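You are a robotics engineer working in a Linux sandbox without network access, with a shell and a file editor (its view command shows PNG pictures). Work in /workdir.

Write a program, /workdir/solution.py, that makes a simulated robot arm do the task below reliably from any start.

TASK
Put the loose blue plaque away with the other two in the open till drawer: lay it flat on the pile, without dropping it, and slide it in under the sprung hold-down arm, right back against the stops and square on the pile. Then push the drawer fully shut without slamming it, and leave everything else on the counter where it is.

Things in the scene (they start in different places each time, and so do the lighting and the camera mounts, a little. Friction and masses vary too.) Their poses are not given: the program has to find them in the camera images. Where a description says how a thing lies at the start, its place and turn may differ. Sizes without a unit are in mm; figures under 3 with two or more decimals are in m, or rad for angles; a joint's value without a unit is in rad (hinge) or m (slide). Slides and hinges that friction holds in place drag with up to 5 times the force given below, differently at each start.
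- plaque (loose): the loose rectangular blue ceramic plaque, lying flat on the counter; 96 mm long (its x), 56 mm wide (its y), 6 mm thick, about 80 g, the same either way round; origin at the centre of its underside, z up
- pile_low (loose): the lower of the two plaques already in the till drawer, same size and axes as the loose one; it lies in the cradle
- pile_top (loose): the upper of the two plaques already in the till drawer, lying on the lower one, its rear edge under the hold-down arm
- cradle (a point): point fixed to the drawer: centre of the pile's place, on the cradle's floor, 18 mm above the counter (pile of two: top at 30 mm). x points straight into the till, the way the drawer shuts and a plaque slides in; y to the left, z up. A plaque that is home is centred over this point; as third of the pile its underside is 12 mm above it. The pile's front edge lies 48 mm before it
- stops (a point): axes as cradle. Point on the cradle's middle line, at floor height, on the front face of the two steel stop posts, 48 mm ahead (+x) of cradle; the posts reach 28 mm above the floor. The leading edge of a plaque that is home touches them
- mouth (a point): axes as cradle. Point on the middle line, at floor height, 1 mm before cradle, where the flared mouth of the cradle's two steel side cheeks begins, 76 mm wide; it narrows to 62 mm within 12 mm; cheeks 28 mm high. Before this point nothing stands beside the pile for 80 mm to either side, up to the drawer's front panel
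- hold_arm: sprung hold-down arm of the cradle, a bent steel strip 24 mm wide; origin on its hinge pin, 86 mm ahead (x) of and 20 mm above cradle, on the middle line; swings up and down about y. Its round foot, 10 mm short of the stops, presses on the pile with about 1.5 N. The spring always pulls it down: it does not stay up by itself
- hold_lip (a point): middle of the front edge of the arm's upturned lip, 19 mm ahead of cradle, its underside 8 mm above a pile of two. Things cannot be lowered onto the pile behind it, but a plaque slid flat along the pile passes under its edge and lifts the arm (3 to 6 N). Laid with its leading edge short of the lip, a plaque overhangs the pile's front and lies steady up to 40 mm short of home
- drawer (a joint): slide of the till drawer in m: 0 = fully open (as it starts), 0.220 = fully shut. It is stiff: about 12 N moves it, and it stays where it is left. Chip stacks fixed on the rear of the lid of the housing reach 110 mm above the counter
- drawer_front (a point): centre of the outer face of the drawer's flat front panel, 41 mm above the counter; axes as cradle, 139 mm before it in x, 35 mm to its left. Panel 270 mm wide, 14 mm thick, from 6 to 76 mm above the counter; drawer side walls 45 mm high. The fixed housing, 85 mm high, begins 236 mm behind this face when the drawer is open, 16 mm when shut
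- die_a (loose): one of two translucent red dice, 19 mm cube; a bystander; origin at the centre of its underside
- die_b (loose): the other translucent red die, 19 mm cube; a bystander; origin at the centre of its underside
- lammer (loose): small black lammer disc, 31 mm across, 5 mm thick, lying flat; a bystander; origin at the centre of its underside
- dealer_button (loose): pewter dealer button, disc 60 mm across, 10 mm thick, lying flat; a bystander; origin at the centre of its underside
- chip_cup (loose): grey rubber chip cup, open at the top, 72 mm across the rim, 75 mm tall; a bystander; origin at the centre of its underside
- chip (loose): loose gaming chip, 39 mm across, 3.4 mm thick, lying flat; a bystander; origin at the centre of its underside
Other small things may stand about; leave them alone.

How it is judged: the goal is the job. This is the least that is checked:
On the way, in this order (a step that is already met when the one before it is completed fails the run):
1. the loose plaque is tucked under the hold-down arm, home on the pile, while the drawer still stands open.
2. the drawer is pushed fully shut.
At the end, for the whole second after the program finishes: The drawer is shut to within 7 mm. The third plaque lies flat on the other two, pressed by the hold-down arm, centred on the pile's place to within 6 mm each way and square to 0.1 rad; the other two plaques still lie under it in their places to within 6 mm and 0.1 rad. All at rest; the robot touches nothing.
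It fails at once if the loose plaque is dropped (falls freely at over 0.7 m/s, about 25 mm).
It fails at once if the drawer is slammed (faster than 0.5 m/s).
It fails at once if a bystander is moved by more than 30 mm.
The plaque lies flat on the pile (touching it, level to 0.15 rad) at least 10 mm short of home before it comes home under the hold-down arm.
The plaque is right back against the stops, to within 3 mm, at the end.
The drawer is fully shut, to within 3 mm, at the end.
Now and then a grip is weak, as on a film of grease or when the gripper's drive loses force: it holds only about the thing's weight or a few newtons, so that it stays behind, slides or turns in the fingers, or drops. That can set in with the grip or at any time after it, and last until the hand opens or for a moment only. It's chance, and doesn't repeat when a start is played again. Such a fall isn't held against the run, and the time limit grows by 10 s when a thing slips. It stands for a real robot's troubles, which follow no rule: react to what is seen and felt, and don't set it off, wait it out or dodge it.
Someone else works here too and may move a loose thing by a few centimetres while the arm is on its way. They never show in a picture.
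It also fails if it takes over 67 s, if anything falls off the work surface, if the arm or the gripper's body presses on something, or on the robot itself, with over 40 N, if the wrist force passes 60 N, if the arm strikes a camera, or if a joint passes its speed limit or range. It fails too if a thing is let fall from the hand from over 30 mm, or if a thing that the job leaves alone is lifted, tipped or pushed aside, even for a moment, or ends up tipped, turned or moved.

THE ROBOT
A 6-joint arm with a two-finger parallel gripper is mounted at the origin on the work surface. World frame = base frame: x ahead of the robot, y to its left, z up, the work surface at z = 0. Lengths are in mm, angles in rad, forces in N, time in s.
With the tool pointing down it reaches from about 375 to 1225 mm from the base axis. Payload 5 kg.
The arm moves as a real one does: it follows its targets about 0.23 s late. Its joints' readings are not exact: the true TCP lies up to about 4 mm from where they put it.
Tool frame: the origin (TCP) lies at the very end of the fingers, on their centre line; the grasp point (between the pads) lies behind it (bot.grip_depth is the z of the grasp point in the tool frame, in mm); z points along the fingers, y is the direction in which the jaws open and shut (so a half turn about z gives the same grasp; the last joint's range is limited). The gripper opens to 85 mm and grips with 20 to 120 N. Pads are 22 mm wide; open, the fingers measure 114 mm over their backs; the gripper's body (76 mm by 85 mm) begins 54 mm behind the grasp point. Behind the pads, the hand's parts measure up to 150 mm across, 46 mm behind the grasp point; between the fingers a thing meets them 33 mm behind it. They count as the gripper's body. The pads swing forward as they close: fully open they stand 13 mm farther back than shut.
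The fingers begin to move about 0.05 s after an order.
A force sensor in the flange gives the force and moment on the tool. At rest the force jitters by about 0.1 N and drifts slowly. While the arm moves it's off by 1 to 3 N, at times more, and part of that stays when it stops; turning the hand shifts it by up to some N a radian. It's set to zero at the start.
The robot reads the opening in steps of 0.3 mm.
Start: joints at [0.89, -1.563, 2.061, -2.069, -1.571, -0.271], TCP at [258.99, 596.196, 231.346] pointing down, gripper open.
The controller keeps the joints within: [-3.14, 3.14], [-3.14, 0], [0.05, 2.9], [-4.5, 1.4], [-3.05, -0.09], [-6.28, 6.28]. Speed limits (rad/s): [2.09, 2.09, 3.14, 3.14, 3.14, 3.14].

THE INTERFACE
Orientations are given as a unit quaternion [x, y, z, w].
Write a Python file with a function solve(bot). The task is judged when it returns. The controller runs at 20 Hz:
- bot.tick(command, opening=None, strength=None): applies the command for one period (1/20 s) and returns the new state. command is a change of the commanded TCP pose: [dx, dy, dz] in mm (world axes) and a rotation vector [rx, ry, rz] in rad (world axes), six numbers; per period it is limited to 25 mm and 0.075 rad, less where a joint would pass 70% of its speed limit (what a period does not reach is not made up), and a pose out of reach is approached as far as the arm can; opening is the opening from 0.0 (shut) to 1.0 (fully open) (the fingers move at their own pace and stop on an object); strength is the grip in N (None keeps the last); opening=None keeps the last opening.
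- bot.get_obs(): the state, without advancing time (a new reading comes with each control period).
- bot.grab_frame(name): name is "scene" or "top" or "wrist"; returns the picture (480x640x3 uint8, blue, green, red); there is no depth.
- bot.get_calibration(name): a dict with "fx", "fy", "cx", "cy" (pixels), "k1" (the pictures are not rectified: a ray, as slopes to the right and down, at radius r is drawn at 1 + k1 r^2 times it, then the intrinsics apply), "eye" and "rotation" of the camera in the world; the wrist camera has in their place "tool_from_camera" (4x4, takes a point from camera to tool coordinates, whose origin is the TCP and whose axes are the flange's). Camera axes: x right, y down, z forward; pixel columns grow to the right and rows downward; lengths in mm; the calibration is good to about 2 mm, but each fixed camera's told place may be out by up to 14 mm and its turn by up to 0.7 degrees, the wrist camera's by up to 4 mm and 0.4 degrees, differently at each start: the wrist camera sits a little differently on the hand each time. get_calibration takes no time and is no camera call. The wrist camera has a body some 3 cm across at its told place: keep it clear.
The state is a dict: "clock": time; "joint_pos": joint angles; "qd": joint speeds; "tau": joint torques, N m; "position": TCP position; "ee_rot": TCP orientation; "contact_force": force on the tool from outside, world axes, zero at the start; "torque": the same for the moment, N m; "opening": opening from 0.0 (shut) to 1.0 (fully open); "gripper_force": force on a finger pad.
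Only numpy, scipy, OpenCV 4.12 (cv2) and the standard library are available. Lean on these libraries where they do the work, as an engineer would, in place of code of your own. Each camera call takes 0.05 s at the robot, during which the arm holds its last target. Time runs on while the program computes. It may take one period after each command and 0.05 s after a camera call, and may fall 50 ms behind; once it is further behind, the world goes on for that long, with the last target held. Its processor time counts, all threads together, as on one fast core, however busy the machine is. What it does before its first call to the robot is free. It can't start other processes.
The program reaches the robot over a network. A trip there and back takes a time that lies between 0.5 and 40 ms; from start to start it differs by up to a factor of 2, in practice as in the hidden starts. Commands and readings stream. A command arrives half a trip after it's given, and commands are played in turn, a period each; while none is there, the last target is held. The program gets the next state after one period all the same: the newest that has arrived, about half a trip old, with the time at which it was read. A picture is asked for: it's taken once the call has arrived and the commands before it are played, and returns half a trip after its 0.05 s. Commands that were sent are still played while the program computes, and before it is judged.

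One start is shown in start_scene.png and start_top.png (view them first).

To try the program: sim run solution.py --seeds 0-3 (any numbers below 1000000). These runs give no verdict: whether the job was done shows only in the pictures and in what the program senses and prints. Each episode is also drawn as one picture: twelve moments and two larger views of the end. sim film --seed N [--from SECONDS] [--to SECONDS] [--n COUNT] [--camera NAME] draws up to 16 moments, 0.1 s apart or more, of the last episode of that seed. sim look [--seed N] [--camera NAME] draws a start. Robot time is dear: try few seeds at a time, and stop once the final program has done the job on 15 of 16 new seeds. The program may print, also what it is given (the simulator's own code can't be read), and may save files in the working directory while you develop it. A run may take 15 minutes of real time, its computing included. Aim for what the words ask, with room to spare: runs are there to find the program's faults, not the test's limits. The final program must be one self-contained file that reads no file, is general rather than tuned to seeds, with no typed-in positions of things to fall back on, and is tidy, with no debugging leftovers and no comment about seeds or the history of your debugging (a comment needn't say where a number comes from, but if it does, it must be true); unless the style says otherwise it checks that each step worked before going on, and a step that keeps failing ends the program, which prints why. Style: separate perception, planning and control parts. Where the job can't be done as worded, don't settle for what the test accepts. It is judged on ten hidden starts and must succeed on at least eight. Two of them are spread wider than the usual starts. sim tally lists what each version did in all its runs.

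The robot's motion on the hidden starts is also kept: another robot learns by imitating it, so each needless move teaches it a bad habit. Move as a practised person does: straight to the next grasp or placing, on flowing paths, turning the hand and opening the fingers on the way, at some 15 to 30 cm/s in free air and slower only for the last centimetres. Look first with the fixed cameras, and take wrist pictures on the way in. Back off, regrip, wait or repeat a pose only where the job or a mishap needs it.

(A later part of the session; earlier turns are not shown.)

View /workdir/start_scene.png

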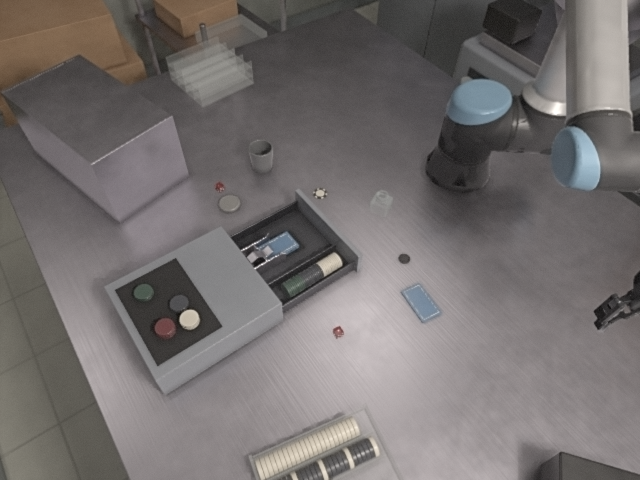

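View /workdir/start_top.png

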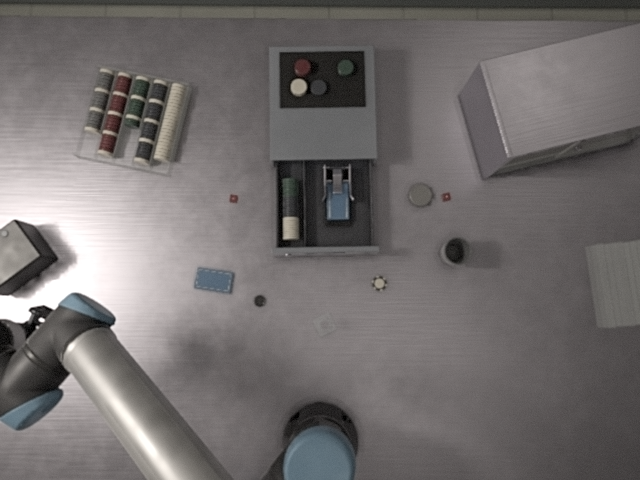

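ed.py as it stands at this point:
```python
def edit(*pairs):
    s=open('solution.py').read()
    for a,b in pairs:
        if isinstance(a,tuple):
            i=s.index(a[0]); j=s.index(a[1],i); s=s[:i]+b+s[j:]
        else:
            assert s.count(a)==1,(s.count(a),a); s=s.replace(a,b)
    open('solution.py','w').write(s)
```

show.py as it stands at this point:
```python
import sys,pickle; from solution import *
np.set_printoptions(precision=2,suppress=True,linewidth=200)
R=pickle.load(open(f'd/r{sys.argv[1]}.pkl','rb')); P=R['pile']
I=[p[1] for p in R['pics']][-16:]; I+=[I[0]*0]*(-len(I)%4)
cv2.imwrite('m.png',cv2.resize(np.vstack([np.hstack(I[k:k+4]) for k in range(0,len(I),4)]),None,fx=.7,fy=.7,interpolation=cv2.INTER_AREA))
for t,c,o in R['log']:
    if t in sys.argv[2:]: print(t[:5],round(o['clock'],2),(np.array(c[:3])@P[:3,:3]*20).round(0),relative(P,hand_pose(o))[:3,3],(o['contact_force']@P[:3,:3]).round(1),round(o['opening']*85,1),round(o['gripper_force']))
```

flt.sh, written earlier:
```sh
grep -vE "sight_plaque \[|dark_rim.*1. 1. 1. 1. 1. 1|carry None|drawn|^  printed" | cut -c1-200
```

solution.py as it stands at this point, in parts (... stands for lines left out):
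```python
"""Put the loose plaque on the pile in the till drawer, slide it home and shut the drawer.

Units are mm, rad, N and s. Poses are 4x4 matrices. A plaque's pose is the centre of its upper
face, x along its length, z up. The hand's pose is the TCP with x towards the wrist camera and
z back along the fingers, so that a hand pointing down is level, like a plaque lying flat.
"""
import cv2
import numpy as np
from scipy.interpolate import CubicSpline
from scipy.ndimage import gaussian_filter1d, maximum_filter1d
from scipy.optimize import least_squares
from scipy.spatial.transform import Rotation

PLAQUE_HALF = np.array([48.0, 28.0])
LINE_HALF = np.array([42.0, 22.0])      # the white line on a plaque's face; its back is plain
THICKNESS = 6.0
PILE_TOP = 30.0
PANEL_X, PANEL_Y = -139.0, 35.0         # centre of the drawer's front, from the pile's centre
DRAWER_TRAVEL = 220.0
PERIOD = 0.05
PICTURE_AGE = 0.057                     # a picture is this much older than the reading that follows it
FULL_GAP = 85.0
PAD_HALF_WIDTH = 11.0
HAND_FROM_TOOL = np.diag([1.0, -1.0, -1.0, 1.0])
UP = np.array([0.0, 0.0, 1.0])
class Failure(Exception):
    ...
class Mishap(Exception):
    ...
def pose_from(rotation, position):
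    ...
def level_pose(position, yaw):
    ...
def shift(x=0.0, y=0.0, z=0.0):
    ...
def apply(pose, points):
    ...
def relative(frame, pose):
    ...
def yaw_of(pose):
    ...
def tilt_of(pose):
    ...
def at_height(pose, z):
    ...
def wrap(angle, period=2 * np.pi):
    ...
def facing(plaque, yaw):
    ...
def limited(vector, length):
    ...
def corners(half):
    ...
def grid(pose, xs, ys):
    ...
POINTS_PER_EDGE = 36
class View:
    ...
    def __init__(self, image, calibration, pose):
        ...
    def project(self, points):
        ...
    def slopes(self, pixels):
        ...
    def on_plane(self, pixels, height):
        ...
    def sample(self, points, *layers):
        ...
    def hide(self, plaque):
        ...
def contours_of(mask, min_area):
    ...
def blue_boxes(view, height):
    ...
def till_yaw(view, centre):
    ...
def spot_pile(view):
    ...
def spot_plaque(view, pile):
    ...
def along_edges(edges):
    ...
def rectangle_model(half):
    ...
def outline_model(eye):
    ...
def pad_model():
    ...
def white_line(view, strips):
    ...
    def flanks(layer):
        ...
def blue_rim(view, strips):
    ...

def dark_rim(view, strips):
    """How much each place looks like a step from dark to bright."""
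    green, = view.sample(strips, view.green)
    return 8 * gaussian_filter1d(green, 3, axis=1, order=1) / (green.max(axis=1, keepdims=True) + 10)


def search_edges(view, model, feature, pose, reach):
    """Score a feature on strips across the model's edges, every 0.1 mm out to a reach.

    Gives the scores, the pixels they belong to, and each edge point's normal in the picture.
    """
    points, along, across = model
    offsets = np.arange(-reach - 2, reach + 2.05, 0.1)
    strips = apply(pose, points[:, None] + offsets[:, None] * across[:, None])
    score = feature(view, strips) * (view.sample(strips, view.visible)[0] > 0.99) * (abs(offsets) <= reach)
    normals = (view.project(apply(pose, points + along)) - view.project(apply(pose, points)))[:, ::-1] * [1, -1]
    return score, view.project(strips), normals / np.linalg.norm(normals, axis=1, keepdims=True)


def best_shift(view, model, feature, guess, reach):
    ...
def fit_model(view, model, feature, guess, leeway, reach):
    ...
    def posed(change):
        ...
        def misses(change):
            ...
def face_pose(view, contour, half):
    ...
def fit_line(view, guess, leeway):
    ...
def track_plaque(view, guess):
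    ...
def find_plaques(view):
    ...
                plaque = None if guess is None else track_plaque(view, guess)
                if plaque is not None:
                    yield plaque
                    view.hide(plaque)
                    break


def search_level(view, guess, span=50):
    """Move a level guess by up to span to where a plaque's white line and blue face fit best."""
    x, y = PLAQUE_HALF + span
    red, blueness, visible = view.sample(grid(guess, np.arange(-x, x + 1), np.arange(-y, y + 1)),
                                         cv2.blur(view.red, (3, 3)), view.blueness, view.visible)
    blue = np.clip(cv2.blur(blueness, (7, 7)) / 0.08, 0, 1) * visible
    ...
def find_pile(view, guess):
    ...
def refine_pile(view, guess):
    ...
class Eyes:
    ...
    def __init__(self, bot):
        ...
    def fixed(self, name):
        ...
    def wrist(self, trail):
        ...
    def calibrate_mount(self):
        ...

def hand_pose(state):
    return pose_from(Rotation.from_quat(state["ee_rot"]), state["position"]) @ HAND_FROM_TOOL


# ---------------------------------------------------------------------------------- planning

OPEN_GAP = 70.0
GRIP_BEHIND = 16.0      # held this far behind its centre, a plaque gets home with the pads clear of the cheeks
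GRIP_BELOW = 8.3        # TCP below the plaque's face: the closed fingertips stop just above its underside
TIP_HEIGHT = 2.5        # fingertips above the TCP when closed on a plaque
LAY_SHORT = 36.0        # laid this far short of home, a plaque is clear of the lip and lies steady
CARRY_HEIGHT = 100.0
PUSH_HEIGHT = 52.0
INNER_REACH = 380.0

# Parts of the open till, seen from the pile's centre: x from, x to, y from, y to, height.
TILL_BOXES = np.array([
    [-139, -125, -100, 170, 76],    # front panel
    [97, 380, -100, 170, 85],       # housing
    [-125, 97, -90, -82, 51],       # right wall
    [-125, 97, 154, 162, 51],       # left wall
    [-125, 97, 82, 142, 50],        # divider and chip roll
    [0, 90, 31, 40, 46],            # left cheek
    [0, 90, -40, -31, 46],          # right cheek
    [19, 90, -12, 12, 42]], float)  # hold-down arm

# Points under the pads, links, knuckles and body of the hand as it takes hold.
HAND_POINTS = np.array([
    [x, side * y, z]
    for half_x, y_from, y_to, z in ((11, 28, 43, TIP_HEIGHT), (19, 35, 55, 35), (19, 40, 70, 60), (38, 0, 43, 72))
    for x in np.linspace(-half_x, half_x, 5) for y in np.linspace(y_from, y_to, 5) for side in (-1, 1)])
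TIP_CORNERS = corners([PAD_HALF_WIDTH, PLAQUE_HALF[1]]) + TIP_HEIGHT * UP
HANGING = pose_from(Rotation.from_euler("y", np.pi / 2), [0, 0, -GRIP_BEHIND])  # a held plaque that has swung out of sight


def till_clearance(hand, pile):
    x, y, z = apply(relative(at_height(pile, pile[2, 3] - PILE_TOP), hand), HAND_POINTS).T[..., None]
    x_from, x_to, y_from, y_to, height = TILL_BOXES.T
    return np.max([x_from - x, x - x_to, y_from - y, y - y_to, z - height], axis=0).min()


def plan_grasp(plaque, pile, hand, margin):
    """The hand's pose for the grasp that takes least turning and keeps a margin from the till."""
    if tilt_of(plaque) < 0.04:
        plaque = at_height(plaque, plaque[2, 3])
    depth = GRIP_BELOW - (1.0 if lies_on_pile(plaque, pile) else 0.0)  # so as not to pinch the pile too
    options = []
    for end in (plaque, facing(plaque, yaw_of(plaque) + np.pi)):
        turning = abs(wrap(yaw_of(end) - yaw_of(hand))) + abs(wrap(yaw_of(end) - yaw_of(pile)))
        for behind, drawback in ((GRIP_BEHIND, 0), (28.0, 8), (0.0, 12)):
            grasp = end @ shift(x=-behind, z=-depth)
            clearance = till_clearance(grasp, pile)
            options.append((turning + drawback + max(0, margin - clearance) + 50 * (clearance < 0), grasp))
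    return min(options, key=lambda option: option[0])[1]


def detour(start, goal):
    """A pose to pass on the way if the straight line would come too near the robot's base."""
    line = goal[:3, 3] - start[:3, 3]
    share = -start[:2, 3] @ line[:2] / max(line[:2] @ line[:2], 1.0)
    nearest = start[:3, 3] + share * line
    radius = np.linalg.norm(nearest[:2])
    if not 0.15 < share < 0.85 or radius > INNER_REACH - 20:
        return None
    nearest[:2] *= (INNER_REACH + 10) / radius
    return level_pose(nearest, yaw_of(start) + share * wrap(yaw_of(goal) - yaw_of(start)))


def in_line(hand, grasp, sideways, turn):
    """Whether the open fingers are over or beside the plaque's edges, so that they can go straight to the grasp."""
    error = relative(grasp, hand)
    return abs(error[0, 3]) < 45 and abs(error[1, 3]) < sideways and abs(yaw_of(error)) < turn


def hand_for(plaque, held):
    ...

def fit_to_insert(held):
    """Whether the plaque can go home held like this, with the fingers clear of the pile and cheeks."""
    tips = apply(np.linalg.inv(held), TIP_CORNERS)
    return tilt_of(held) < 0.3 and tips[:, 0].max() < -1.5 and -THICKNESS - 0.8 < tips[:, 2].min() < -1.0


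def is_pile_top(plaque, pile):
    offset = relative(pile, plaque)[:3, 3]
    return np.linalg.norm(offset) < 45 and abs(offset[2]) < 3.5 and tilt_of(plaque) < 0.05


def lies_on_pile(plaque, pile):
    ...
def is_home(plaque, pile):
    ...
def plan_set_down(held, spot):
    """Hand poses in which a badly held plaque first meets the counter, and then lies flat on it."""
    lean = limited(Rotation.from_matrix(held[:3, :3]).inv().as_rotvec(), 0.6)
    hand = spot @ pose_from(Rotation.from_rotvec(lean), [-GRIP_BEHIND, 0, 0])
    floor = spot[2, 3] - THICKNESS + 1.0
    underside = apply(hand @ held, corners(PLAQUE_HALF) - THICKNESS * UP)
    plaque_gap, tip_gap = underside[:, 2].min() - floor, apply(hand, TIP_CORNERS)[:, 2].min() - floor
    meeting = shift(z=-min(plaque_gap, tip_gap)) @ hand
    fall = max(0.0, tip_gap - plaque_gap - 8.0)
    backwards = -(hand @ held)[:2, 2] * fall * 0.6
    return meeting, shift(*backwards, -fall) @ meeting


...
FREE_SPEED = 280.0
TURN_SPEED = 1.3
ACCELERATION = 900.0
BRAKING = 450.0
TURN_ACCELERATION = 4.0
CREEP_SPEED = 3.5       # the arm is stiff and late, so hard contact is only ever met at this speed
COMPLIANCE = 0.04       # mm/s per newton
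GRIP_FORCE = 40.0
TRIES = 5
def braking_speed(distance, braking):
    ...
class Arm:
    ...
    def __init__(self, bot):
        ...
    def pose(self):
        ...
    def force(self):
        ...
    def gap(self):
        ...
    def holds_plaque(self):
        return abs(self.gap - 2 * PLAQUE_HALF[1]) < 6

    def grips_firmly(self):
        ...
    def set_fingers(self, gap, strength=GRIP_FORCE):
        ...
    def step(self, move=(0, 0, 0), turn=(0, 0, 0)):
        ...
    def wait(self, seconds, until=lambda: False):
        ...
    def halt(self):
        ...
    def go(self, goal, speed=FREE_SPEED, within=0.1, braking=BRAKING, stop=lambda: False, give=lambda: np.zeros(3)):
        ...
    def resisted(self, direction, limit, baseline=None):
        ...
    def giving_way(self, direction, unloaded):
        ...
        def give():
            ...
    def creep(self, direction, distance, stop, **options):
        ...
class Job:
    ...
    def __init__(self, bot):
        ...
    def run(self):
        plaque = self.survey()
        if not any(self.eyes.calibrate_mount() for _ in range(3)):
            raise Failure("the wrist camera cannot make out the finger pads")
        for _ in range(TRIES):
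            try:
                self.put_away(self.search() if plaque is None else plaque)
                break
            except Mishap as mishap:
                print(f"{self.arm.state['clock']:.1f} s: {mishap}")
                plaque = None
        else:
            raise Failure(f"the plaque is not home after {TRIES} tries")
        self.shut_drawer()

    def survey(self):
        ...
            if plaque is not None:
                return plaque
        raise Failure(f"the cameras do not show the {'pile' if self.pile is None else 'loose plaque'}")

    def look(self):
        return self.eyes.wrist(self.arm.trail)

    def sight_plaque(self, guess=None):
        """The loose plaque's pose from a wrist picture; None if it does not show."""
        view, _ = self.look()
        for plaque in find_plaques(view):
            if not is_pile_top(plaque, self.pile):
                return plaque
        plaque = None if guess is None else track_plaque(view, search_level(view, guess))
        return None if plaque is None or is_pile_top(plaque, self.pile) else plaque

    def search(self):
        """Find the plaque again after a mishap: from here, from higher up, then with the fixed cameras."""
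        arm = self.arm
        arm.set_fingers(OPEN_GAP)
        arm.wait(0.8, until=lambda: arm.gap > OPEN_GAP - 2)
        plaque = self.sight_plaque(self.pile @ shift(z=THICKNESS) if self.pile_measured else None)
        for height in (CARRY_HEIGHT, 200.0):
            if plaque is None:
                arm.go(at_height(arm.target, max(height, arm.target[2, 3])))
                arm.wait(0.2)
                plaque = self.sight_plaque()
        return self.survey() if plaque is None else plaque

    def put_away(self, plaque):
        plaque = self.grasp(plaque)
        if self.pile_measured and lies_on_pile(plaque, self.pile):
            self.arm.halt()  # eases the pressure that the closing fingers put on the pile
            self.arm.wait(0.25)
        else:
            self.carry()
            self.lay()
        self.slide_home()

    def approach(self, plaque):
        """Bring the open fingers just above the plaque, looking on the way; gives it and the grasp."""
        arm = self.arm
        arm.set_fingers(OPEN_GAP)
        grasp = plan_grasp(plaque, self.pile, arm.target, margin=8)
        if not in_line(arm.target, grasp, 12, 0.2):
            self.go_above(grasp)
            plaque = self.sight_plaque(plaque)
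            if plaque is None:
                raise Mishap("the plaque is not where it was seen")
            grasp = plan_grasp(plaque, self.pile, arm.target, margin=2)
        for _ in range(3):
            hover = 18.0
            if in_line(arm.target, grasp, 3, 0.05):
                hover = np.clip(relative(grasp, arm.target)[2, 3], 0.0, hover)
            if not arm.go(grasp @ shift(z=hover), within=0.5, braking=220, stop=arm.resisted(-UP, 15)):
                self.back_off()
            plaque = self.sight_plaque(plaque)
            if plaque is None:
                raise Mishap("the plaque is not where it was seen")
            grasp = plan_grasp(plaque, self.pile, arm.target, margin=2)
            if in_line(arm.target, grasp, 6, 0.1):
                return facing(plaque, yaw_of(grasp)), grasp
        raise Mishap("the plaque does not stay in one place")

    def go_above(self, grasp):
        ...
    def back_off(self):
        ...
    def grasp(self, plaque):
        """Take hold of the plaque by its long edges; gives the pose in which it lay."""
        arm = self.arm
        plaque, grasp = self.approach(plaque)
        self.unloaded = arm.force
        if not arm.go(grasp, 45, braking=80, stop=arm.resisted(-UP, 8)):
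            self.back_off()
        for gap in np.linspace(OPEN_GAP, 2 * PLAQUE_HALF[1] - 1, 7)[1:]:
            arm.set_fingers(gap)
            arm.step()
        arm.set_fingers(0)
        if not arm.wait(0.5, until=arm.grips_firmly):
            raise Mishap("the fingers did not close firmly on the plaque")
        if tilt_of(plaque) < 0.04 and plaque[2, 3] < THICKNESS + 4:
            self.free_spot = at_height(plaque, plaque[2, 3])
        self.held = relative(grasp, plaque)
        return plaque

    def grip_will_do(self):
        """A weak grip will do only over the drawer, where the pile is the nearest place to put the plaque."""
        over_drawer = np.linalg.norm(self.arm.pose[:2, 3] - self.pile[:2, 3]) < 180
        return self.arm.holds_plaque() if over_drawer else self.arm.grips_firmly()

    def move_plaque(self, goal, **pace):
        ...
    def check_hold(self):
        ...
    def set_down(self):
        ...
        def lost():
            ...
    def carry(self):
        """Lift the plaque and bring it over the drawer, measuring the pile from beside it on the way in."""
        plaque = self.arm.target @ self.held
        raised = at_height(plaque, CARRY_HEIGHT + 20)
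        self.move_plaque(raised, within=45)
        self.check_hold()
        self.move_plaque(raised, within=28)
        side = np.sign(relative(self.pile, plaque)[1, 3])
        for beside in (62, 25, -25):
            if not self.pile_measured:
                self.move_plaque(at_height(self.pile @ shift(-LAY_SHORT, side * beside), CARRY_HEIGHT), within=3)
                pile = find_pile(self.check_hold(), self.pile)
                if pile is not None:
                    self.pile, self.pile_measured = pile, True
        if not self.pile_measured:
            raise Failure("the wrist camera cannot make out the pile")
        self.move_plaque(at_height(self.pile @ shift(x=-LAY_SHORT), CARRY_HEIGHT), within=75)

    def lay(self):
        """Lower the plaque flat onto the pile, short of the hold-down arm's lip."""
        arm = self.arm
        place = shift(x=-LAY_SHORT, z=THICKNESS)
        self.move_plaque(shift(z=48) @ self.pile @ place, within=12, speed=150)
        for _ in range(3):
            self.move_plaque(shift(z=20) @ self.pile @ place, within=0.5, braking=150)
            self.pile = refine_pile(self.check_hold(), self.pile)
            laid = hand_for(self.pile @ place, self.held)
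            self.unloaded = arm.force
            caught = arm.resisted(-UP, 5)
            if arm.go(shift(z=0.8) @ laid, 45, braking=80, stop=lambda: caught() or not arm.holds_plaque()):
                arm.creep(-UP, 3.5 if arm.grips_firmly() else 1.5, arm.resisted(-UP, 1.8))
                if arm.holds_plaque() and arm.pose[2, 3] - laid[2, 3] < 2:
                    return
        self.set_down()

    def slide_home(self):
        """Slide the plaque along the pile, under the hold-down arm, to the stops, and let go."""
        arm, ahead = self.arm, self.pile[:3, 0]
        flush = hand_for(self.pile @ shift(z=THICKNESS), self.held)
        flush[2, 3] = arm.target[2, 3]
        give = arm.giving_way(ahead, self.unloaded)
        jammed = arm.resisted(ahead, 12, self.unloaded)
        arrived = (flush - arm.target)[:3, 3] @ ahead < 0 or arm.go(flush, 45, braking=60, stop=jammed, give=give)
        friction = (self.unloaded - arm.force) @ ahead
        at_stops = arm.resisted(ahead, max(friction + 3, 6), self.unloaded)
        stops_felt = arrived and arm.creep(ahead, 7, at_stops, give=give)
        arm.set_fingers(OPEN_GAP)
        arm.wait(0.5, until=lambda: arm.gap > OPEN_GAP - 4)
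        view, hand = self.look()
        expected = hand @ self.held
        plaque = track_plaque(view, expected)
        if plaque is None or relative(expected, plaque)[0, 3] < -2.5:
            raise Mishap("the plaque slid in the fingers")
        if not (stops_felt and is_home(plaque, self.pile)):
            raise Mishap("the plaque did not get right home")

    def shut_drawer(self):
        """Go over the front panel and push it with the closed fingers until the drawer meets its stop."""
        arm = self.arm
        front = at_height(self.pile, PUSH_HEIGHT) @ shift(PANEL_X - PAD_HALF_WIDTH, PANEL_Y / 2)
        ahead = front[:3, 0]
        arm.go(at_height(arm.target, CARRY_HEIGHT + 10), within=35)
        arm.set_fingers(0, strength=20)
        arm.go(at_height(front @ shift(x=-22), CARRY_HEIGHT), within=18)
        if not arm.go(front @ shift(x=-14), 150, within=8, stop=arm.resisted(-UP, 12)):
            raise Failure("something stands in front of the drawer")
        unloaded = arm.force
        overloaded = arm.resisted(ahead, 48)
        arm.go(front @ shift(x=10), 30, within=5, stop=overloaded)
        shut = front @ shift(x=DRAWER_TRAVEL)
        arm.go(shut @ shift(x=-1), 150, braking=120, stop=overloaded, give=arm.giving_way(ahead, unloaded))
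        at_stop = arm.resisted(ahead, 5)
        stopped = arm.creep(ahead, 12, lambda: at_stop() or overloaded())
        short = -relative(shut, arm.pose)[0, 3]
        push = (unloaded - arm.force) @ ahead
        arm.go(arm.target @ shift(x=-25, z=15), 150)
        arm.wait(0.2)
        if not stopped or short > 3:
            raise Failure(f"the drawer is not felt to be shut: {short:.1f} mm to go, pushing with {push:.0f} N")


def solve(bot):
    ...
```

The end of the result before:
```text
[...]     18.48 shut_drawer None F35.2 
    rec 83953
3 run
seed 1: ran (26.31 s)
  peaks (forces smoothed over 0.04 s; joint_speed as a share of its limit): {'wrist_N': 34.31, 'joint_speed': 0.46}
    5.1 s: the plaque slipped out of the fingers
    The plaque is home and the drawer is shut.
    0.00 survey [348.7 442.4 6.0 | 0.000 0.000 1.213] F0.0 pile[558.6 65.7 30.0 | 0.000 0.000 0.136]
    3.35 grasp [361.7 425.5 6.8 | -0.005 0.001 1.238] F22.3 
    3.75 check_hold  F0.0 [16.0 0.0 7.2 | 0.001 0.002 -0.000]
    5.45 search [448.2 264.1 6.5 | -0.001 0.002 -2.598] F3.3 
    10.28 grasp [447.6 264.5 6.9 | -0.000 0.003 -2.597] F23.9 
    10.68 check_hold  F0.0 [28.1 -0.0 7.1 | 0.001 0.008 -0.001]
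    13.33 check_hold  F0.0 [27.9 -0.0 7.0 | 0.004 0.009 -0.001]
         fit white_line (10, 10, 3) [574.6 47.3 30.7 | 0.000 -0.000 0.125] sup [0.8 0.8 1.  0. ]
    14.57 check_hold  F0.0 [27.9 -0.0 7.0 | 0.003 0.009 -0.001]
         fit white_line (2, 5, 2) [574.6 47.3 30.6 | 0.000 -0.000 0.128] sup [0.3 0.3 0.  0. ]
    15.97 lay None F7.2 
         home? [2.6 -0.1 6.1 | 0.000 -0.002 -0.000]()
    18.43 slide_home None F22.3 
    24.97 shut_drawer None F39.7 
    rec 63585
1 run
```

```bash
cd /workdir; cat > t7.py <<'E'
import sys,pickle,glob; from solution import *
np.set_printoptions(precision=1,suppress=True)
for f in sorted(glob.glob('d/r*.pkl')):
    R=pickle.load(open(f,'rb')); P=R['pile']
    L=[l for l in R['log'] if l[0]=='shut_drawer']
    if not L: continue
    X=np.array([relative(P,hand_pose(l[2]))[0,3] for l in L]); F=np.array([l[2]['contact_force']@P[:3,:3] for l in L]); i=X.argmin(); F=F[i:]-F[i]; x=X[i:]
    print(f,'home %.1f first touch %.1f end %.1f'%(X[0]+16,x[np.argmax(F[:,0]<-5)]+150,X.max()-70),'run',np.median(F[(x>-100)&(x<0)],0),np.median(F[(x>60)&(x<69)],0),'start peak',np.linalg.norm(F[x<-100],axis=1).max().round(),'end',F[np.linalg.norm(F,axis=1).argmax()])
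E
python3 t7.py; python3 -c "
from solution import *
for pl,pi in ((level_pose([369.2,410.6,6],.768),level_pose([515.7,146.8,30],-.136)),(level_pose([379.5,419.5,6],.81),level_pose([525.6,159,30],-.125))):
  print(relative(pi,pl)[:2,3],[[till_clearance(e@shift(-b,0,-8),pi).round() for b in(16,28,0)] for e in(pl,facing(pl,4))])"
sim run devf.py --seeds 2-4 | sh flt.sh
```

```text
d/r16517.pkl home 3.9 first touch 4.6 end 4.0 run [-13.9   7.7   6.9] [-12.7   6.5   6.1] start peak 20.0 end [-27.4   8.4  20.1]
d/r22819.pkl home 2.4 first touch 3.3 end 3.0 run [-13.7   9.4   7. ] [-12.5   8.8   6.3] start peak 21.0 end [-26.6   7.9  20.8]
d/r34425.pkl home 1.0 first touch 0.9 end 0.9 run [-13.5   8.6   8. ] [-12.1   8.    7.5] start peak 21.0 end [-27.7   8.   23. ]
d/r56187.pkl home 1.1 first touch 2.2 end 1.5 run [-12.4  -0.6  13.6] [-11.4  -6.3  10.8] start peak 21.0 end [-26.   -6.1  24.9]
d/r63585.pkl home -9.1 first touch 4.0 end 2.6 run [-13.5   6.9   8.9] [-11.7   6.3   8.8] start peak 22.0 end [-26.7   6.7  23. ]
d/r68319.pkl home 2.3 first touch 2.4 end 1.8 run [-14.    8.9   5.3] [-12.9   8.2   5.5] start peak 19.0 end [-25.2   8.8  17.4]
d/r83953.pkl home 2.2 first touch 2.1 end 1.9 run [-13.    4.7  12.1] [-11.8   6.   10.2] start peak 20.0 end [-26.    3.9  25. ]
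[-180.91356098  241.50149783] [[np.float64(8.0), np.float64(6.0), np.float64(13.0)], [np.float64(26.0), np.float64(35.0), np.float64(13.0)]]
[-177.43784723  240.25251377] [[np.float64(3.0), np.float64(4.0), np.float64(13.0)], [np.float64(26.0), np.float64(36.0), np.float64(13.0)]]
seed 2: ran (14.44 s, 0.14 s of it while the program computed)
  peaks (forces smoothed over 0.04 s; joint_speed as a share of its limit): {'wrist_N': 11.85, 'joint_speed': 0.44}; upsets: ['plaque was moved 19 mm at 3.7 s']
    9.3 s: the plaque slipped out of the fingers
    10.6 s: the plaque is not where it was seen
    Stopped: the cameras do not show the loose plaque.
    0.00 survey [411.6 -429.9 6.0 | 0.000 0.000 1.337] F0.0 pile[572.8 49.8 30.0 | 0.000 0.000 -0.128]
    6.32 grasp [420.1 -438.3 6.7 | -0.005 0.001 1.339] F15.0 
    6.72 check_hold  F0.0 [16.1 0.1 7.8 | -0.004 0.003 0.002]
         fit white_line (10, 10, 10) [528.0 -37.5 99.4 | -0.014 -0.018 -0.037] sup [0.  0.9 0.  0.8]
         fit white_line (10, 10, 10) [531.7 -28.6 112.4 | -0.079 -0.133 -0.013] sup [0.8 0.  0.  0.7]
         fit white_line (10, 10, 10) [523.7 -34.3 73.9 | -0.018 0.003 -0.034] sup [1.  1.  0.1 1. ]
         fit white_line (10, 10, 10) [536.1 -8.3 74.8 | 0.486 0.030 -0.288] sup [0.1 0.9 0.  0. ]
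         fit white_line (10, 10, 10) [525.7 -4.7 37.9 | 0.599 -0.014 -0.251] sup [0. 0. 0. 0.]
    9.69 search [523.2 -5.4 34.6 | 0.680 -0.003 -0.291] F2.9 
         fit white_line (10, 10, 10) [521.9 0.6 38.6 | 0.678 -0.019 -0.268] sup [0.  0.5 0.  0. ]
         fit blue_rim (10, 10, 10) [523.4 -4.3 34.3 | 0.679 0.010 -0.275] sup [0.3 0.6 1.  0.9]
    10.55 sight_plaque None F0.0 
         fit white_line (10, 10, 10) [536.6 -22.1 61.0 | 0.874 0.467 0.092] sup [0.  0.4 0.  0.1]
         fit blue_rim (10, 10, 10) [530.0 -14.7 64.5 | 0.784 0.448 0.121] sup [0.8 0.  0.  0.8]
    10.68 sight_plaque None F0.0 
    11.87 sight_plaque None F0.0 
         fit white_line (10, 10, 10) [534.5 -16.8 85.7 | -0.611 0.055 2.838] sup [0.7 0.1 0.1 0. ]
         fit white_line (10, 10, 10) [526.3 -1.7 37.6 | -0.673 -0.041 2.861] sup [0.7 0.  0.  0. ]
    12.90 sight_plaque None F0.0 
    rec 46384
seed 3: stopped at 7.83 s: the force at the wrist passed 60 N (7.83 s)
  peaks (forces smoothed over 0.04 s; joint_speed as a share of its limit): {'wrist_N': 68.8, 'joint_speed': 0.36}; upsets: ['plaque was moved 25 mm at 0.9 s']
    6.5 s: the plaque slipped out of the fingers
seed 4: ran (26.97 s, 0.05 s of it while the program computed)
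  peaks (forces smoothed over 0.04 s; joint_speed as a share of its limit): {'wrist_N': 31.81, 'joint_speed': 0.43}
    7.3 s: the plaque slipped out of the fingers
    The plaque is home and the drawer is shut.
    0.00 survey [560.0 440.6 6.0 | 0.000 0.000 2.097] F0.0 pile[604.8 58.4 30.0 | 0.000 0.000 -0.134]
    4.16 grasp [565.0 441.3 7.0 | 0.007 -0.001 -1.051] F11.6 
    4.56 check_hold  F0.0 [16.0 -0.2 7.6 | 0.003 0.002 0.000]
    6.29 check_hold  F0.0 [16.0 -0.2 7.7 | 0.002 0.001 0.001]
         fit white_line (10, 10, 3) [615.4 54.6 30.6 | 0.000 -0.000 -0.133] sup [0.9 0.9 1.  0. ]
    7.78 search [542.6 84.3 29.6 | 0.001 -0.241 -0.161] F4.9 
         fit white_line (10, 10, 10) [543.1 84.1 29.7 | 0.002 -0.238 -0.170] sup [0.8 0.9 0.  1. ]
         fit white_line (10, 10, 10) [542.5 84.3 29.9 | 0.003 -0.237 -0.161] sup [0.8 0.8 0.  1. ]
    12.72 grasp [542.5 84.3 29.9 | -0.003 0.237 2.980] F13.1 
         fit white_line (10, 10, 10) [542.6 84.3 37.7 | -0.004 0.211 2.980] sup [0.8 0.8 1.  0. ]
    13.02 check_hold  F0.0 [16.0 0.0 7.1 | -0.001 0.014 0.000]
    16.39 check_hold  F0.0 [15.8 -0.1 7.3 | -0.003 0.007 0.001]
         fit white_line (2, 5, 2) [616.5 54.5 30.8 | 0.000 -0.000 -0.134] sup [0.4 0.4 0.  0.4]
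    17.73 lay None F7.1 
         fit white_line (10, 10, 10) [617.0 54.4 36.7 | -0.004 -0.001 -0.133] sup [0.9 1.  0.8 0.4]
         home? [0.6 -0.0 6.0 | -0.004 -0.001 0.001]()
    19.62 slide_home None F18.7 
    25.65 shut_drawer None F35.0 
    rec 5472
3 run
```

```bash
cd /workdir; python3 -c "
import pickle,cv2,numpy as np
R=pickle.load(open('d/r46384.pkl','rb')); I=[p[1] for p in R['pics'][5:11]]
cv2.imwrite('z.png',np.vstack([np.hstack(I[:3]),np.hstack(I[3:])]))"; f=$(sim film --seed 3 --from 6.0 --to 7.8 --n 12 --camera wrist | grep -o '/work.*png'); cp $f m.png
```

View /workdir/z.png

View /workdir/m.png

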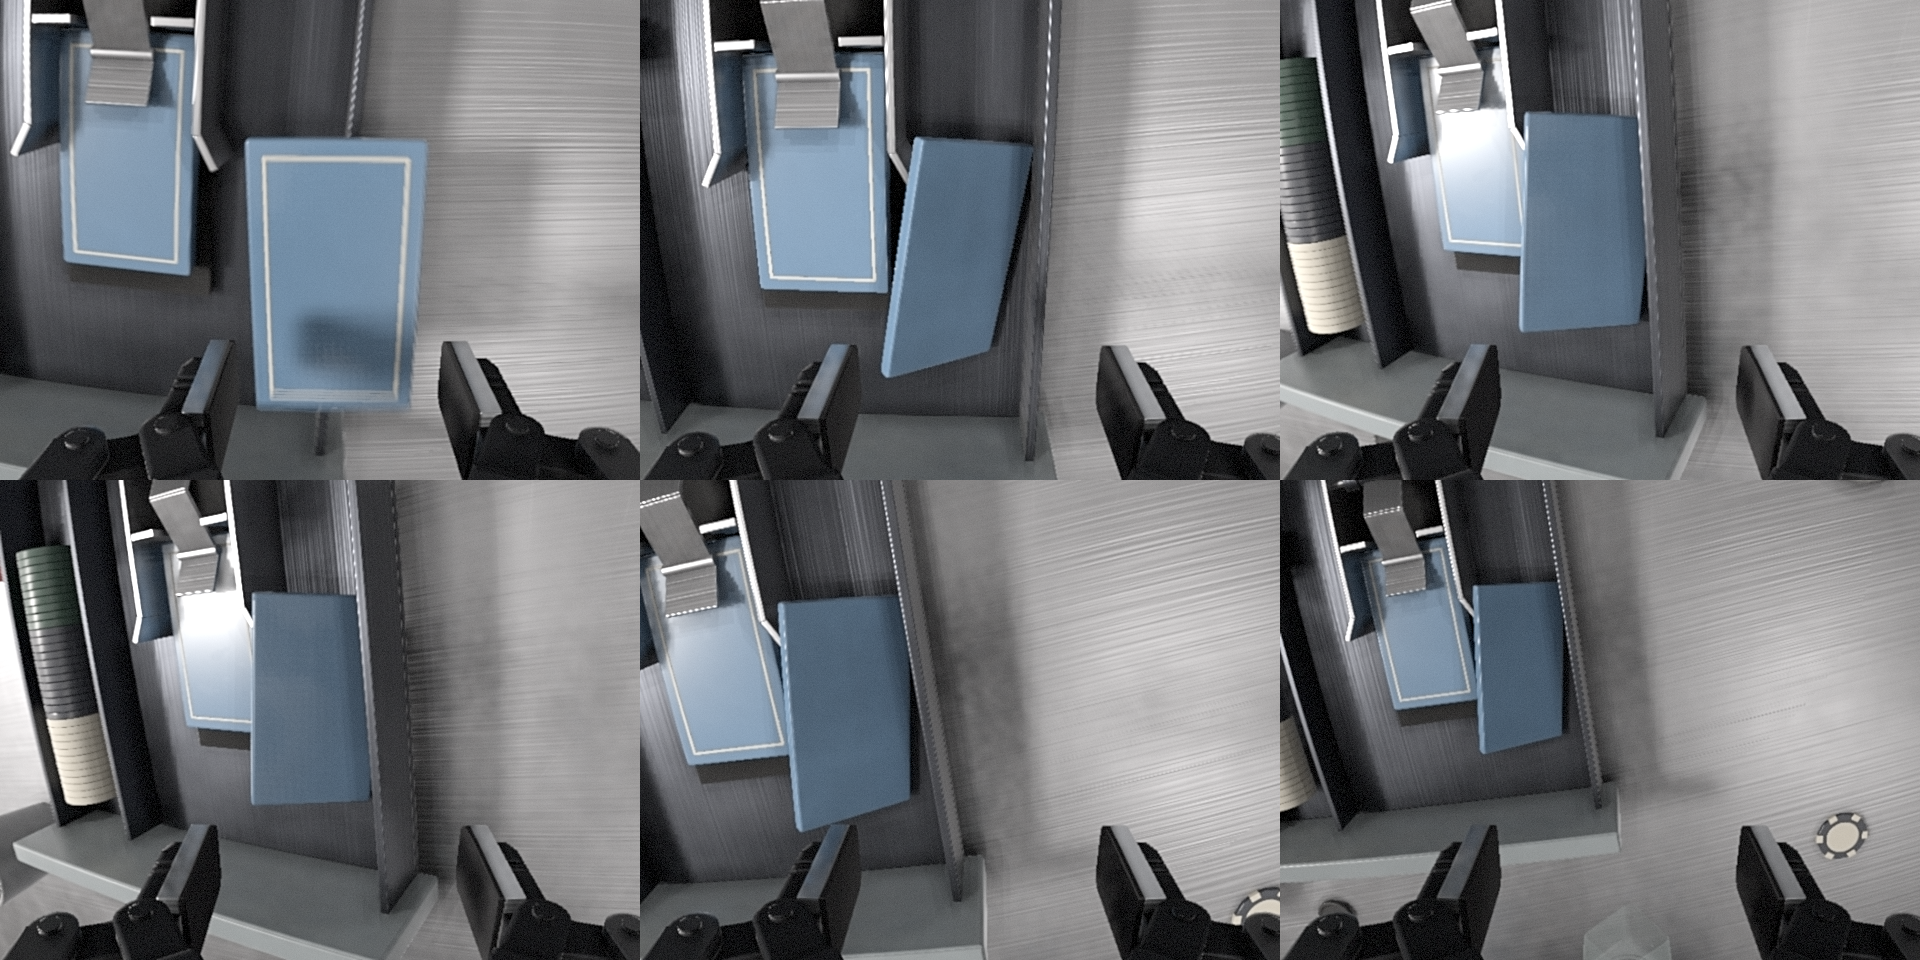

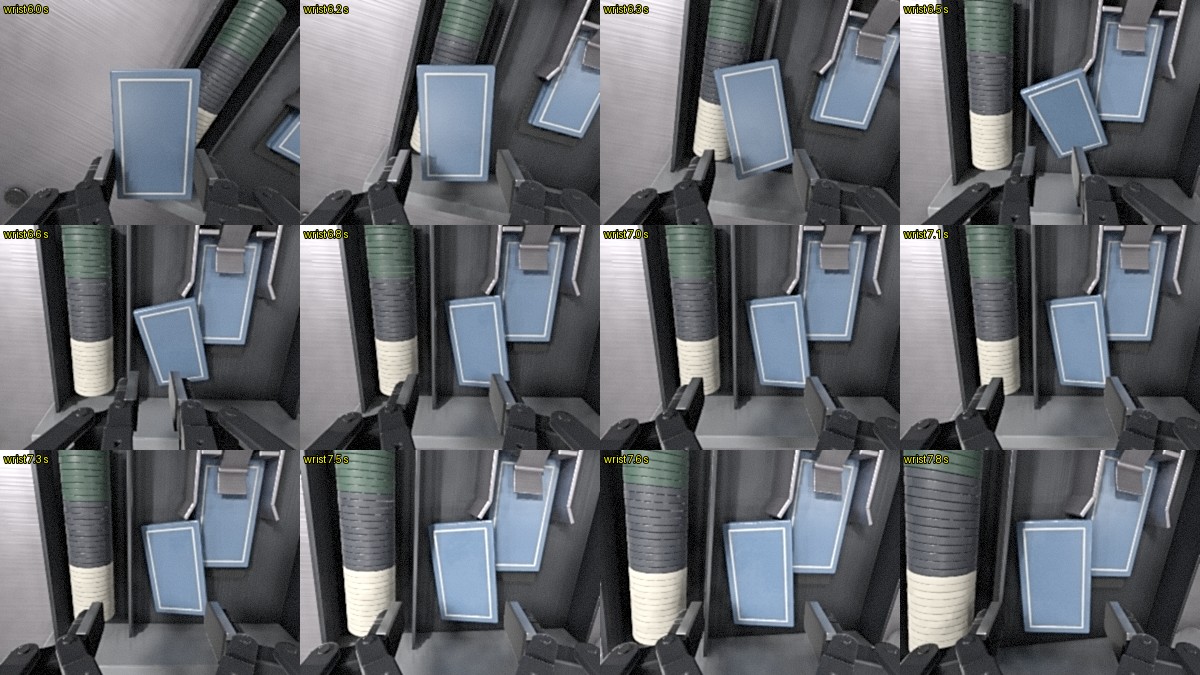

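```bash
cd /workdir; python3 - <<'E'
from ed import edit
edit(
("import cv2\n","from itertools import product\n\nimport cv2\n"),
("OPEN_GAP = 70.0","OPEN_GAP = 67.0"),
("    [0, 90, 31, 40, 46], ","    [-48, 48, -28, 28, 29],         # pile\n    [0, 90, 31, 40, 46], "),
("((11, 28, 43, TIP_HEIGHT), (19, 35, 55, 35), (19, 40, 70, 60), (38, 0, 43, 72))","((11, 28, 41, TIP_HEIGHT), (19, 35, 55, 35), (19, 40, 72, 60), (38, 0, 43, 72))"),
(("def plan_grasp","def detour"),'''def grasp_pose(plaque, behind, lean, upright, bite):
    """The hand's pose for gripping a plaque's long edges; None if the ground keeps the fingers from them.

    The fingertips reach bite below its face, behind its centre. The hand leans about the jaws' axis,
    and upright is the share of the plaque's sideways tilt that it does not follow.
    """
    roll = np.arctan2(plaque[2, 1], plaque[2, 2])
    turned = pose_from(Rotation.from_euler("XY", [-upright * roll, lean]), [-behind, 0, 0])
    shallower_tip = apply(turned, TIP_CORNERS)[:, 2].reshape(2, 2).min(axis=1).max()
    grasp = plaque @ shift(z=-bite - shallower_tip) @ turned
    sunk = max(0.0, apply(plaque, UNDERSIDE)[:, 2].min() - apply(grasp, HAND_POINTS)[:, 2].min())
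    return shift(z=sunk) @ grasp if sunk < 2 else None


def plan_grasp(plaque, pile, hand, margin):
    """The plainest grasp, with least turning, that keeps clear of the till, if possible by a margin."""
    if tilt_of(plaque) < 0.04:
        plaque = at_height(plaque, plaque[2, 3])
    bite = BITE - (1.0 if lies_on_pile(plaque, pile) else 0.0)  # so as not to pinch the pile too
    options = []
    for end in (plaque, facing(plaque, yaw_of(plaque) + np.pi)):
        turning = abs(wrap(yaw_of(end) - yaw_of(hand))) + abs(wrap(yaw_of(end) - yaw_of(pile)))
        options += [(turning + drawback + 30 * abs(lean) + upright, end, behind, lean, upright)
                    for (behind, drawback), lean, upright in product(GRIP_PLACES, GRIP_LEANS, (0, 0.5, 1))]
    best_cost, best = np.inf, None
    for cost, *option in sorted(options, key=lambda option: option[0]):
        if cost >= best_cost:
            break
        grasp = grasp_pose(*option, bite)
        clearance = -np.inf if grasp is None else min(till_clearance(grasp @ shift(z=z), pile) for z in (0, 20, 45))
        cost += max(0.0, margin - clearance)
        if clearance > 0 and cost < best_cost:
            best_cost, best = cost, grasp
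    if best is None:
        raise Failure("the plaque lies where the fingers cannot get at it")
    return best


'''),
(("GRIP_BELOW = ","TIP_HEIGHT ="),"BITE = 5.8              # the closed fingertips reach this far below the plaque's face\n"),
("\n# Parts of the open till","""
# Other ways to hold a plaque that lies in a tight place: distance behind its centre with a cost, and lean.
GRIP_PLACES = ((GRIP_BEHIND, 0), (28, 8), (38, 10), (0, 14), (-16, 15), (-28, 16), (-38, 17))
GRIP_LEANS = (0.0, 0.25, -0.25, 0.5, -0.5)

# Parts of the open till"""),
(("HANGING =","\n\n\ndef till_clearance"),"UNDERSIDE = corners(PLAQUE_HALF) - THICKNESS * UP\n\n# How a held plaque that has swung out of the camera's sight is taken to hang in the hand.\nHANGING = pose_from(Rotation.from_euler(\"y\", np.pi / 2), [0, 0, -GRIP_BEHIND])"),
("    underside = apply(hand @ held, corners(PLAQUE_HALF) - THICKNESS * UP)\n    plaque_gap, tip_gap = underside[:, 2].min() - floor, apply(hand, TIP_CORNERS)[:, 2].min() - floor\n",
 "    plaque_gap = apply(hand @ held, UNDERSIDE)[:, 2].min() - floor\n    tip_gap = apply(hand, HAND_POINTS)[:, 2].min() - floor\n"),
("[-GRIP_BEHIND, 0, 0])\n    floor","[-held[0, 3], 0, 0])\n    floor"),
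(("    def sight_plaque","    def search"),'''    def sight_plaque(self, guess=None):
        """The loose plaque's pose from a wrist picture; None if it does not show."""
        view, _ = self.look()
        plaque = next((p for p in find_plaques(view) if not is_pile_top(p, self.pile)), None)
        if plaque is None and guess is not None:
            plaque = track_plaque(view, search_level(view, guess))
        if plaque is None or is_pile_top(plaque, self.pile):
            return None
        if not self.pile_measured and over_drawer(plaque, self.pile):
            view.visible[:] = 1
            view.hide(plaque)
            self.measure_pile(view)
        return plaque

    def measure_pile(self, view):
        pile = find_pile(view, self.pile)
        if pile is not None:
            self.pile, self.pile_measured = pile, True

    def aim(self, expected):
        """Look at the plaque again and plan its grasp anew; gives both."""
        plaque = self.sight_plaque(expected)
        if plaque is None:
            raise Mishap("the plaque is not where it was seen")
        if not self.pile_measured:  # a fixed camera misplaces pile and plaque alike
            self.pile = shift(*limited((plaque - expected)[:2, 3], 30)) @ self.pile
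        grasp = plan_grasp(plaque, self.pile, self.arm.target, margin=2)
        return facing(plaque, yaw_of(grasp)), grasp

'''),
('''            plaque = self.sight_plaque(plaque)
            if plaque is None:
                raise Mishap("the plaque is not where it was seen")
            grasp = plan_grasp(plaque, self.pile, arm.target, margin=2)
        for''','''            plaque, grasp = self.aim(plaque)
        for'''),
('''            plaque = self.sight_plaque(plaque)
            if plaque is None:
                raise Mishap("the plaque is not where it was seen")
            grasp = plan_grasp(plaque, self.pile, arm.target, margin=2)
            if in_line(arm.target, grasp, 6, 0.1):
                return facing(plaque, yaw_of(grasp)), grasp
''','''            plaque, grasp = self.aim(plaque)
            if in_line(arm.target, grasp, 5, 0.1):
                return plaque, grasp
'''),
('''        if not in_line(arm.target, grasp, 12, 0.2):
            self.go_above(grasp)
            plaque, grasp = self.aim(plaque)
        for _ in range(3):
''','''        for _ in range(3):
            if not in_line(arm.target, grasp, 40 if relative(grasp, arm.target)[2, 3] > 15 else 5, 0.4):
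                self.go_above(grasp)
                plaque, grasp = self.aim(plaque)
'''),
("and abs(yaw_of(error)) < turn","and max(abs(yaw_of(error)), tilt_of(error)) < turn"),
("def is_pile_top",'''def over_drawer(pose, pile):
    return np.linalg.norm(pose[:2, 3] - pile[:2, 3]) < 180


def is_pile_top'''),
("        over_drawer = np.linalg.norm(self.arm.pose[:2, 3] - self.pile[:2, 3]) < 180\n        return self.arm.holds_plaque() if over_drawer else","        return self.arm.holds_plaque() if over_drawer(self.arm.pose, self.pile) else"),
("raised = at_height(plaque, CARRY_HEIGHT + 20)","raised = shift(z=CARRY_HEIGHT + 20 - plaque[2, 3]) @ plaque"),
("""                pile = find_pile(self.check_hold(), self.pile)
                if pile is not None:
                    self.pile, self.pile_measured = pile, True
""","                self.measure_pile(self.check_hold())\n"),
("                self.put_away(self.search()","                home = self.put_away(self.search()"),
("        self.shut_drawer()","        self.shut_drawer(home)"),
("        self.slide_home()\n","        return self.slide_home()\n"),
('to the stops, and let go."""','to the stops, and let go; gives its pose."""'),
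('''did not get right home")\n''','''did not get right home")\n        return plaque\n'''),
("def shut_drawer(self):","def shut_drawer(self, home):"),
("        front = at_height(self.pile, PUSH_HEIGHT) @ shift(","        cradle = level_pose([*home[:2, 3], PUSH_HEIGHT], yaw_of(self.pile))\n        front = cradle @ shift("),
("shift(x=-14), 150, within=8","shift(x=-12), 150, within=4"),
("arm.gap > OPEN_GAP - 4","arm.gap > OPEN_GAP - 3"),
)
E
OMP_NUM_THREADS=1 python3 -c "
from solution import *
import time
pi=level_pose([600,0,30],0)
for pl in (level_pose([400,400,6],.7),level_pose([525,48,18],.45),level_pose([570,0,36],0),level_pose([601,0,36],0),pose_from(Rotation.from_euler('xyz',[.2,0,0]),[400,300,11]),pose_from(Rotation.from_euler('xyz',[0,-.24,0]),[524,20,30])):
  t=time.time(); g=plan_grasp(pl,pi,level_pose([500,0,100],0),2); q=relative(pl,g); print(q[:3,3].round(1),Rotation.from_matrix(q[:3,:3]).as_euler('xyz').round(2),till_clearance(g,pi).round(1),round(time.time()-t,3))"
sed -i 's/46384:130/46384:85/' fault.py;  cat solution.py harness.py fault.py > devf.py; sim run devf.py --seeds 2-3 | grep -v "fit .*(10, 10, 10)" | sh flt.sh
```

```text
[-16.   -0.   -8.3] [0. 0. 0.] 152.4 0.002
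seed 2: stopped at 12.66 s: the force at the wrist passed 60 N (12.66 s)
  peaks (forces smoothed over 0.04 s; joint_speed as a share of its limit): {'wrist_N': 61.05, 'joint_speed': 0.44}; upsets: ['plaque was moved 19 mm at 3.7 s']
    9.5 s: the plaque slipped out of the fingers
seed 3: ran (22.3 s, 0.2 s of it while the program computed)
  peaks (forces smoothed over 0.04 s; joint_speed as a share of its limit): {'wrist_N': 30.56, 'joint_speed': 0.36}; upsets: ['plaque was moved 25 mm at 0.9 s']
    6.4 s: the plaque slipped out of the fingers
    The plaque is home and the drawer is shut.
    0.00 survey [427.8 318.6 6.0 | 0.000 0.000 2.064] F0.0 pile[616.1 -131.3 30.0 | 0.000 0.000 0.024]
    3.85 grasp [416.7 352.8 7.0 | -0.002 0.002 2.031] F30.6 
    4.25 check_hold  F0.0 [16.4 -0.1 6.8 | -0.000 0.006 -0.000]
         fit white_line (10, 10, 3) [616.3 -118.6 30.5 | 0.000 -0.000 0.023] sup [0.5 1.  1.  0.1]
    6.88 search [552.5 32.2 53.0 | 0.164 -0.051 -2.816] F3.3 
    9.75 grasp [552.2 32.0 53.4 | -0.168 0.050 0.325] F23.9 
    9.95 check_hold  F0.0 [16.1 -0.0 7.3 | 0.004 0.002 0.001]
    11.63 check_hold  F0.0 [16.0 -0.0 7.2 | 0.002 0.002 0.001]
         fit white_line (2, 5, 2) [616.9 -118.6 31.2 | 0.000 -0.000 0.021] sup [0.4 0.4 0.  0.4]
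    13.24 lay None F7.5 
         home? [1.2 -0.2 5.3 | 0.001 0.001 -0.001]()
    15.29 slide_home [618.1 -118.7 36.6 | 0.001 0.001 0.020] F17.6 
    20.97 shut_drawer None F31.8 
    rec 77887
2 run
Traceback (most recent call last):
  File "<string>", line 6, in <module>
    t=time.time(); g=plan_grasp(pl,pi,level_pose([500,0,100],0),2); q=relative(pl,g); print(q[:3,3].round(1),Rotation.from_matrix(q[:3,:3]).as_euler('xyz').round(2),till_clearance(g,pi).round(1),round(time.time()-t,3))
                     ~~~~~~~~~~^^^^^^^^^^^^^^^^^^^^^^^^^^^^^^^^^^^
  File "/workdir/solution.py", line 497, in plan_grasp
    raise Failure("the plaque lies where the fingers cannot get at it")
solution.Failure: the plaque lies where the fingers cannot get at it
```

```bash
cd /workdir; f=$(sim film --seed 2 --from 9.3 --to 12.6 --n 12 --camera wrist | grep -o '/work.*png'); cp $f m.png; python3 show.py 46384 >/dev/null; cp $f m.png;  f=$(sim film --seed 2 --from 12.3 --to 12.6 --n 2 --camera scene | grep -o '/work.*png'); cp $f z.png
```

View /workdir/m.png

View /workdir/z.png

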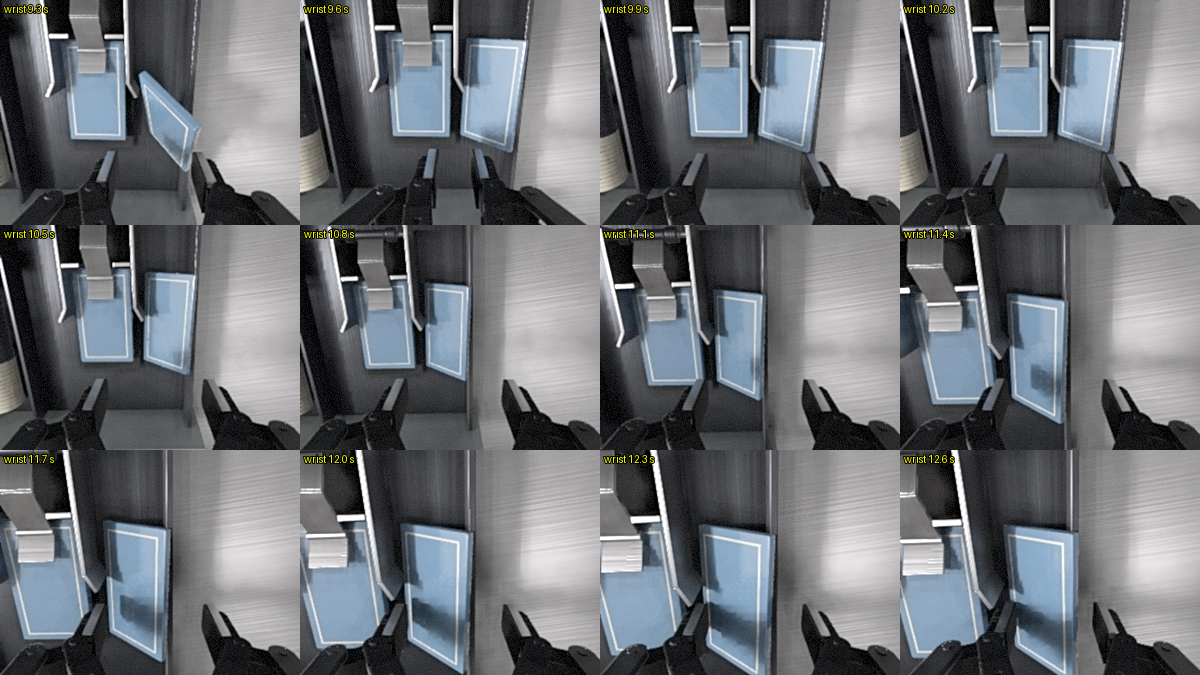

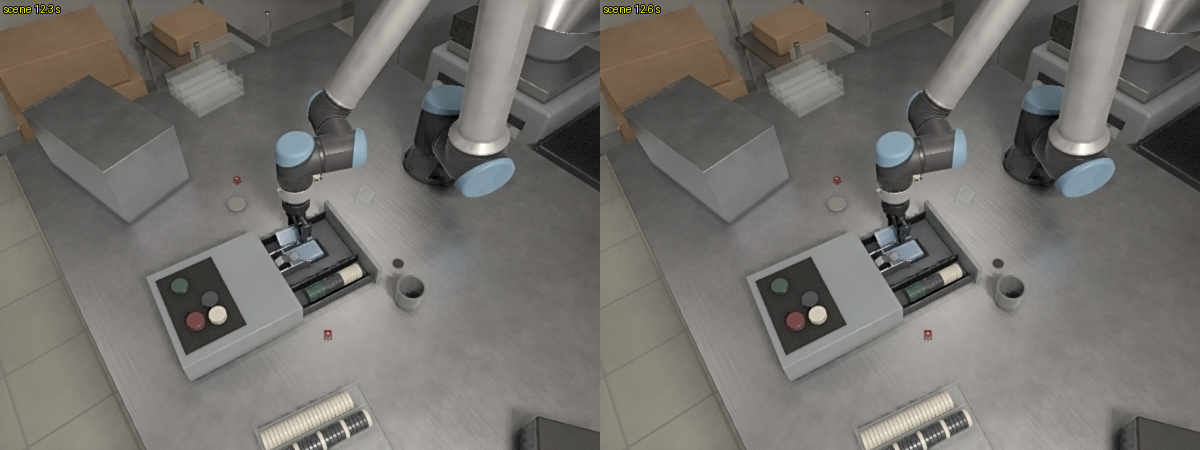

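```bash
cd /workdir; python3 - <<'E'
from ed import edit
edit(
(("    [-125, 97, -90","    [-48, 48"),'''    [-125, 97, -94, -88, 46],       # right wall
    [-125, 97, 157, 164, 46],       # left wall
    [-125, 97, 83, 88, 46],         # divider
    [-110, 60, 101, 141, 51],       # chip roll
    [-58, 90, -36, 36, 18],         # cradle floor
'''),
("(11, 28, 41, TIP_HEIGHT), (19, 35, 55, 35), (19, 40, 72, 60), (38, 0, 43, 72))","\n        (11, 28, 41, TIP_HEIGHT), (9, 33, 49, 14), (19, 35, 55, 35), (19, 40, 72, 60), (38, 0, 43, 72))"),
("        return abs(self.gap - 2 * PLAQUE_HALF[1]) < 6\n","        squeezed_askew = self.gap > 40 and self.state[\"gripper_force\"] > 10\n        return abs(self.gap - 2 * PLAQUE_HALF[1]) < 6 or squeezed_askew\n"),
("""        if not arm.go(grasp, 45, braking=80, stop=arm.resisted(-UP, 8)):
            self.back_off()
""","""        cramped = till_clearance(grasp, self.pile) < 15 and over_drawer(grasp, self.pile)
        speed = 2 * CREEP_SPEED if cramped or tilt_of(plaque) > 0.04 else 45
        if not arm.go(grasp, speed, braking=80, stop=arm.resisted(-UP, 5)) and relative(grasp, arm.pose)[2, 3] > 3:
            self.back_off()
"""),
)
E
OMP_NUM_THREADS=1 python3 -c "
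from solution import *
import time
pi=level_pose([600,0,30],0)
for pl in (level_pose([400,400,6],.7),level_pose([520,30,18],1.2),level_pose([570,0,36],0),level_pose([595,0,35],0),level_pose([604,0,36],0),pose_from(Rotation.from_euler('xyz',[.2,0,0]),[400,300,11]),pose_from(Rotation.from_euler('xyz',[0,-.24,0]),[524,20,30])):
  t=time.time()
  try: g=plan_grasp(pl,pi,level_pose([500,0,100],0),8)
  except Failure: print('no',time.time()-t); continue
  q=relative(pl,g); print(q[:3,3].round(1),Rotation.from_matrix(q[:3,:3]).as_euler('xyz').round(2),till_clearance(g,pi).round(1),round(time.time()-t,3))"
```

```text
[-16.   -0.   -8.3] [0. 0. 0.] 152.4 0.001
no 0.06398844718933105
[-16.    0.   -7.3] [0. 0. 0.] 2.2 0.002
[-16.    0.   -7.3] [0. 0. 0.] 1.2 0.002
[-16.    0.   -7.3] [0. 0. 0.] 1.0 0.002
[-16.    0.2 -10.1] [-0.1  0.   0. ] 58.0 0.001
[-16.    0.   -8.3] [0. 0. 0.] 2.7 0.001
```

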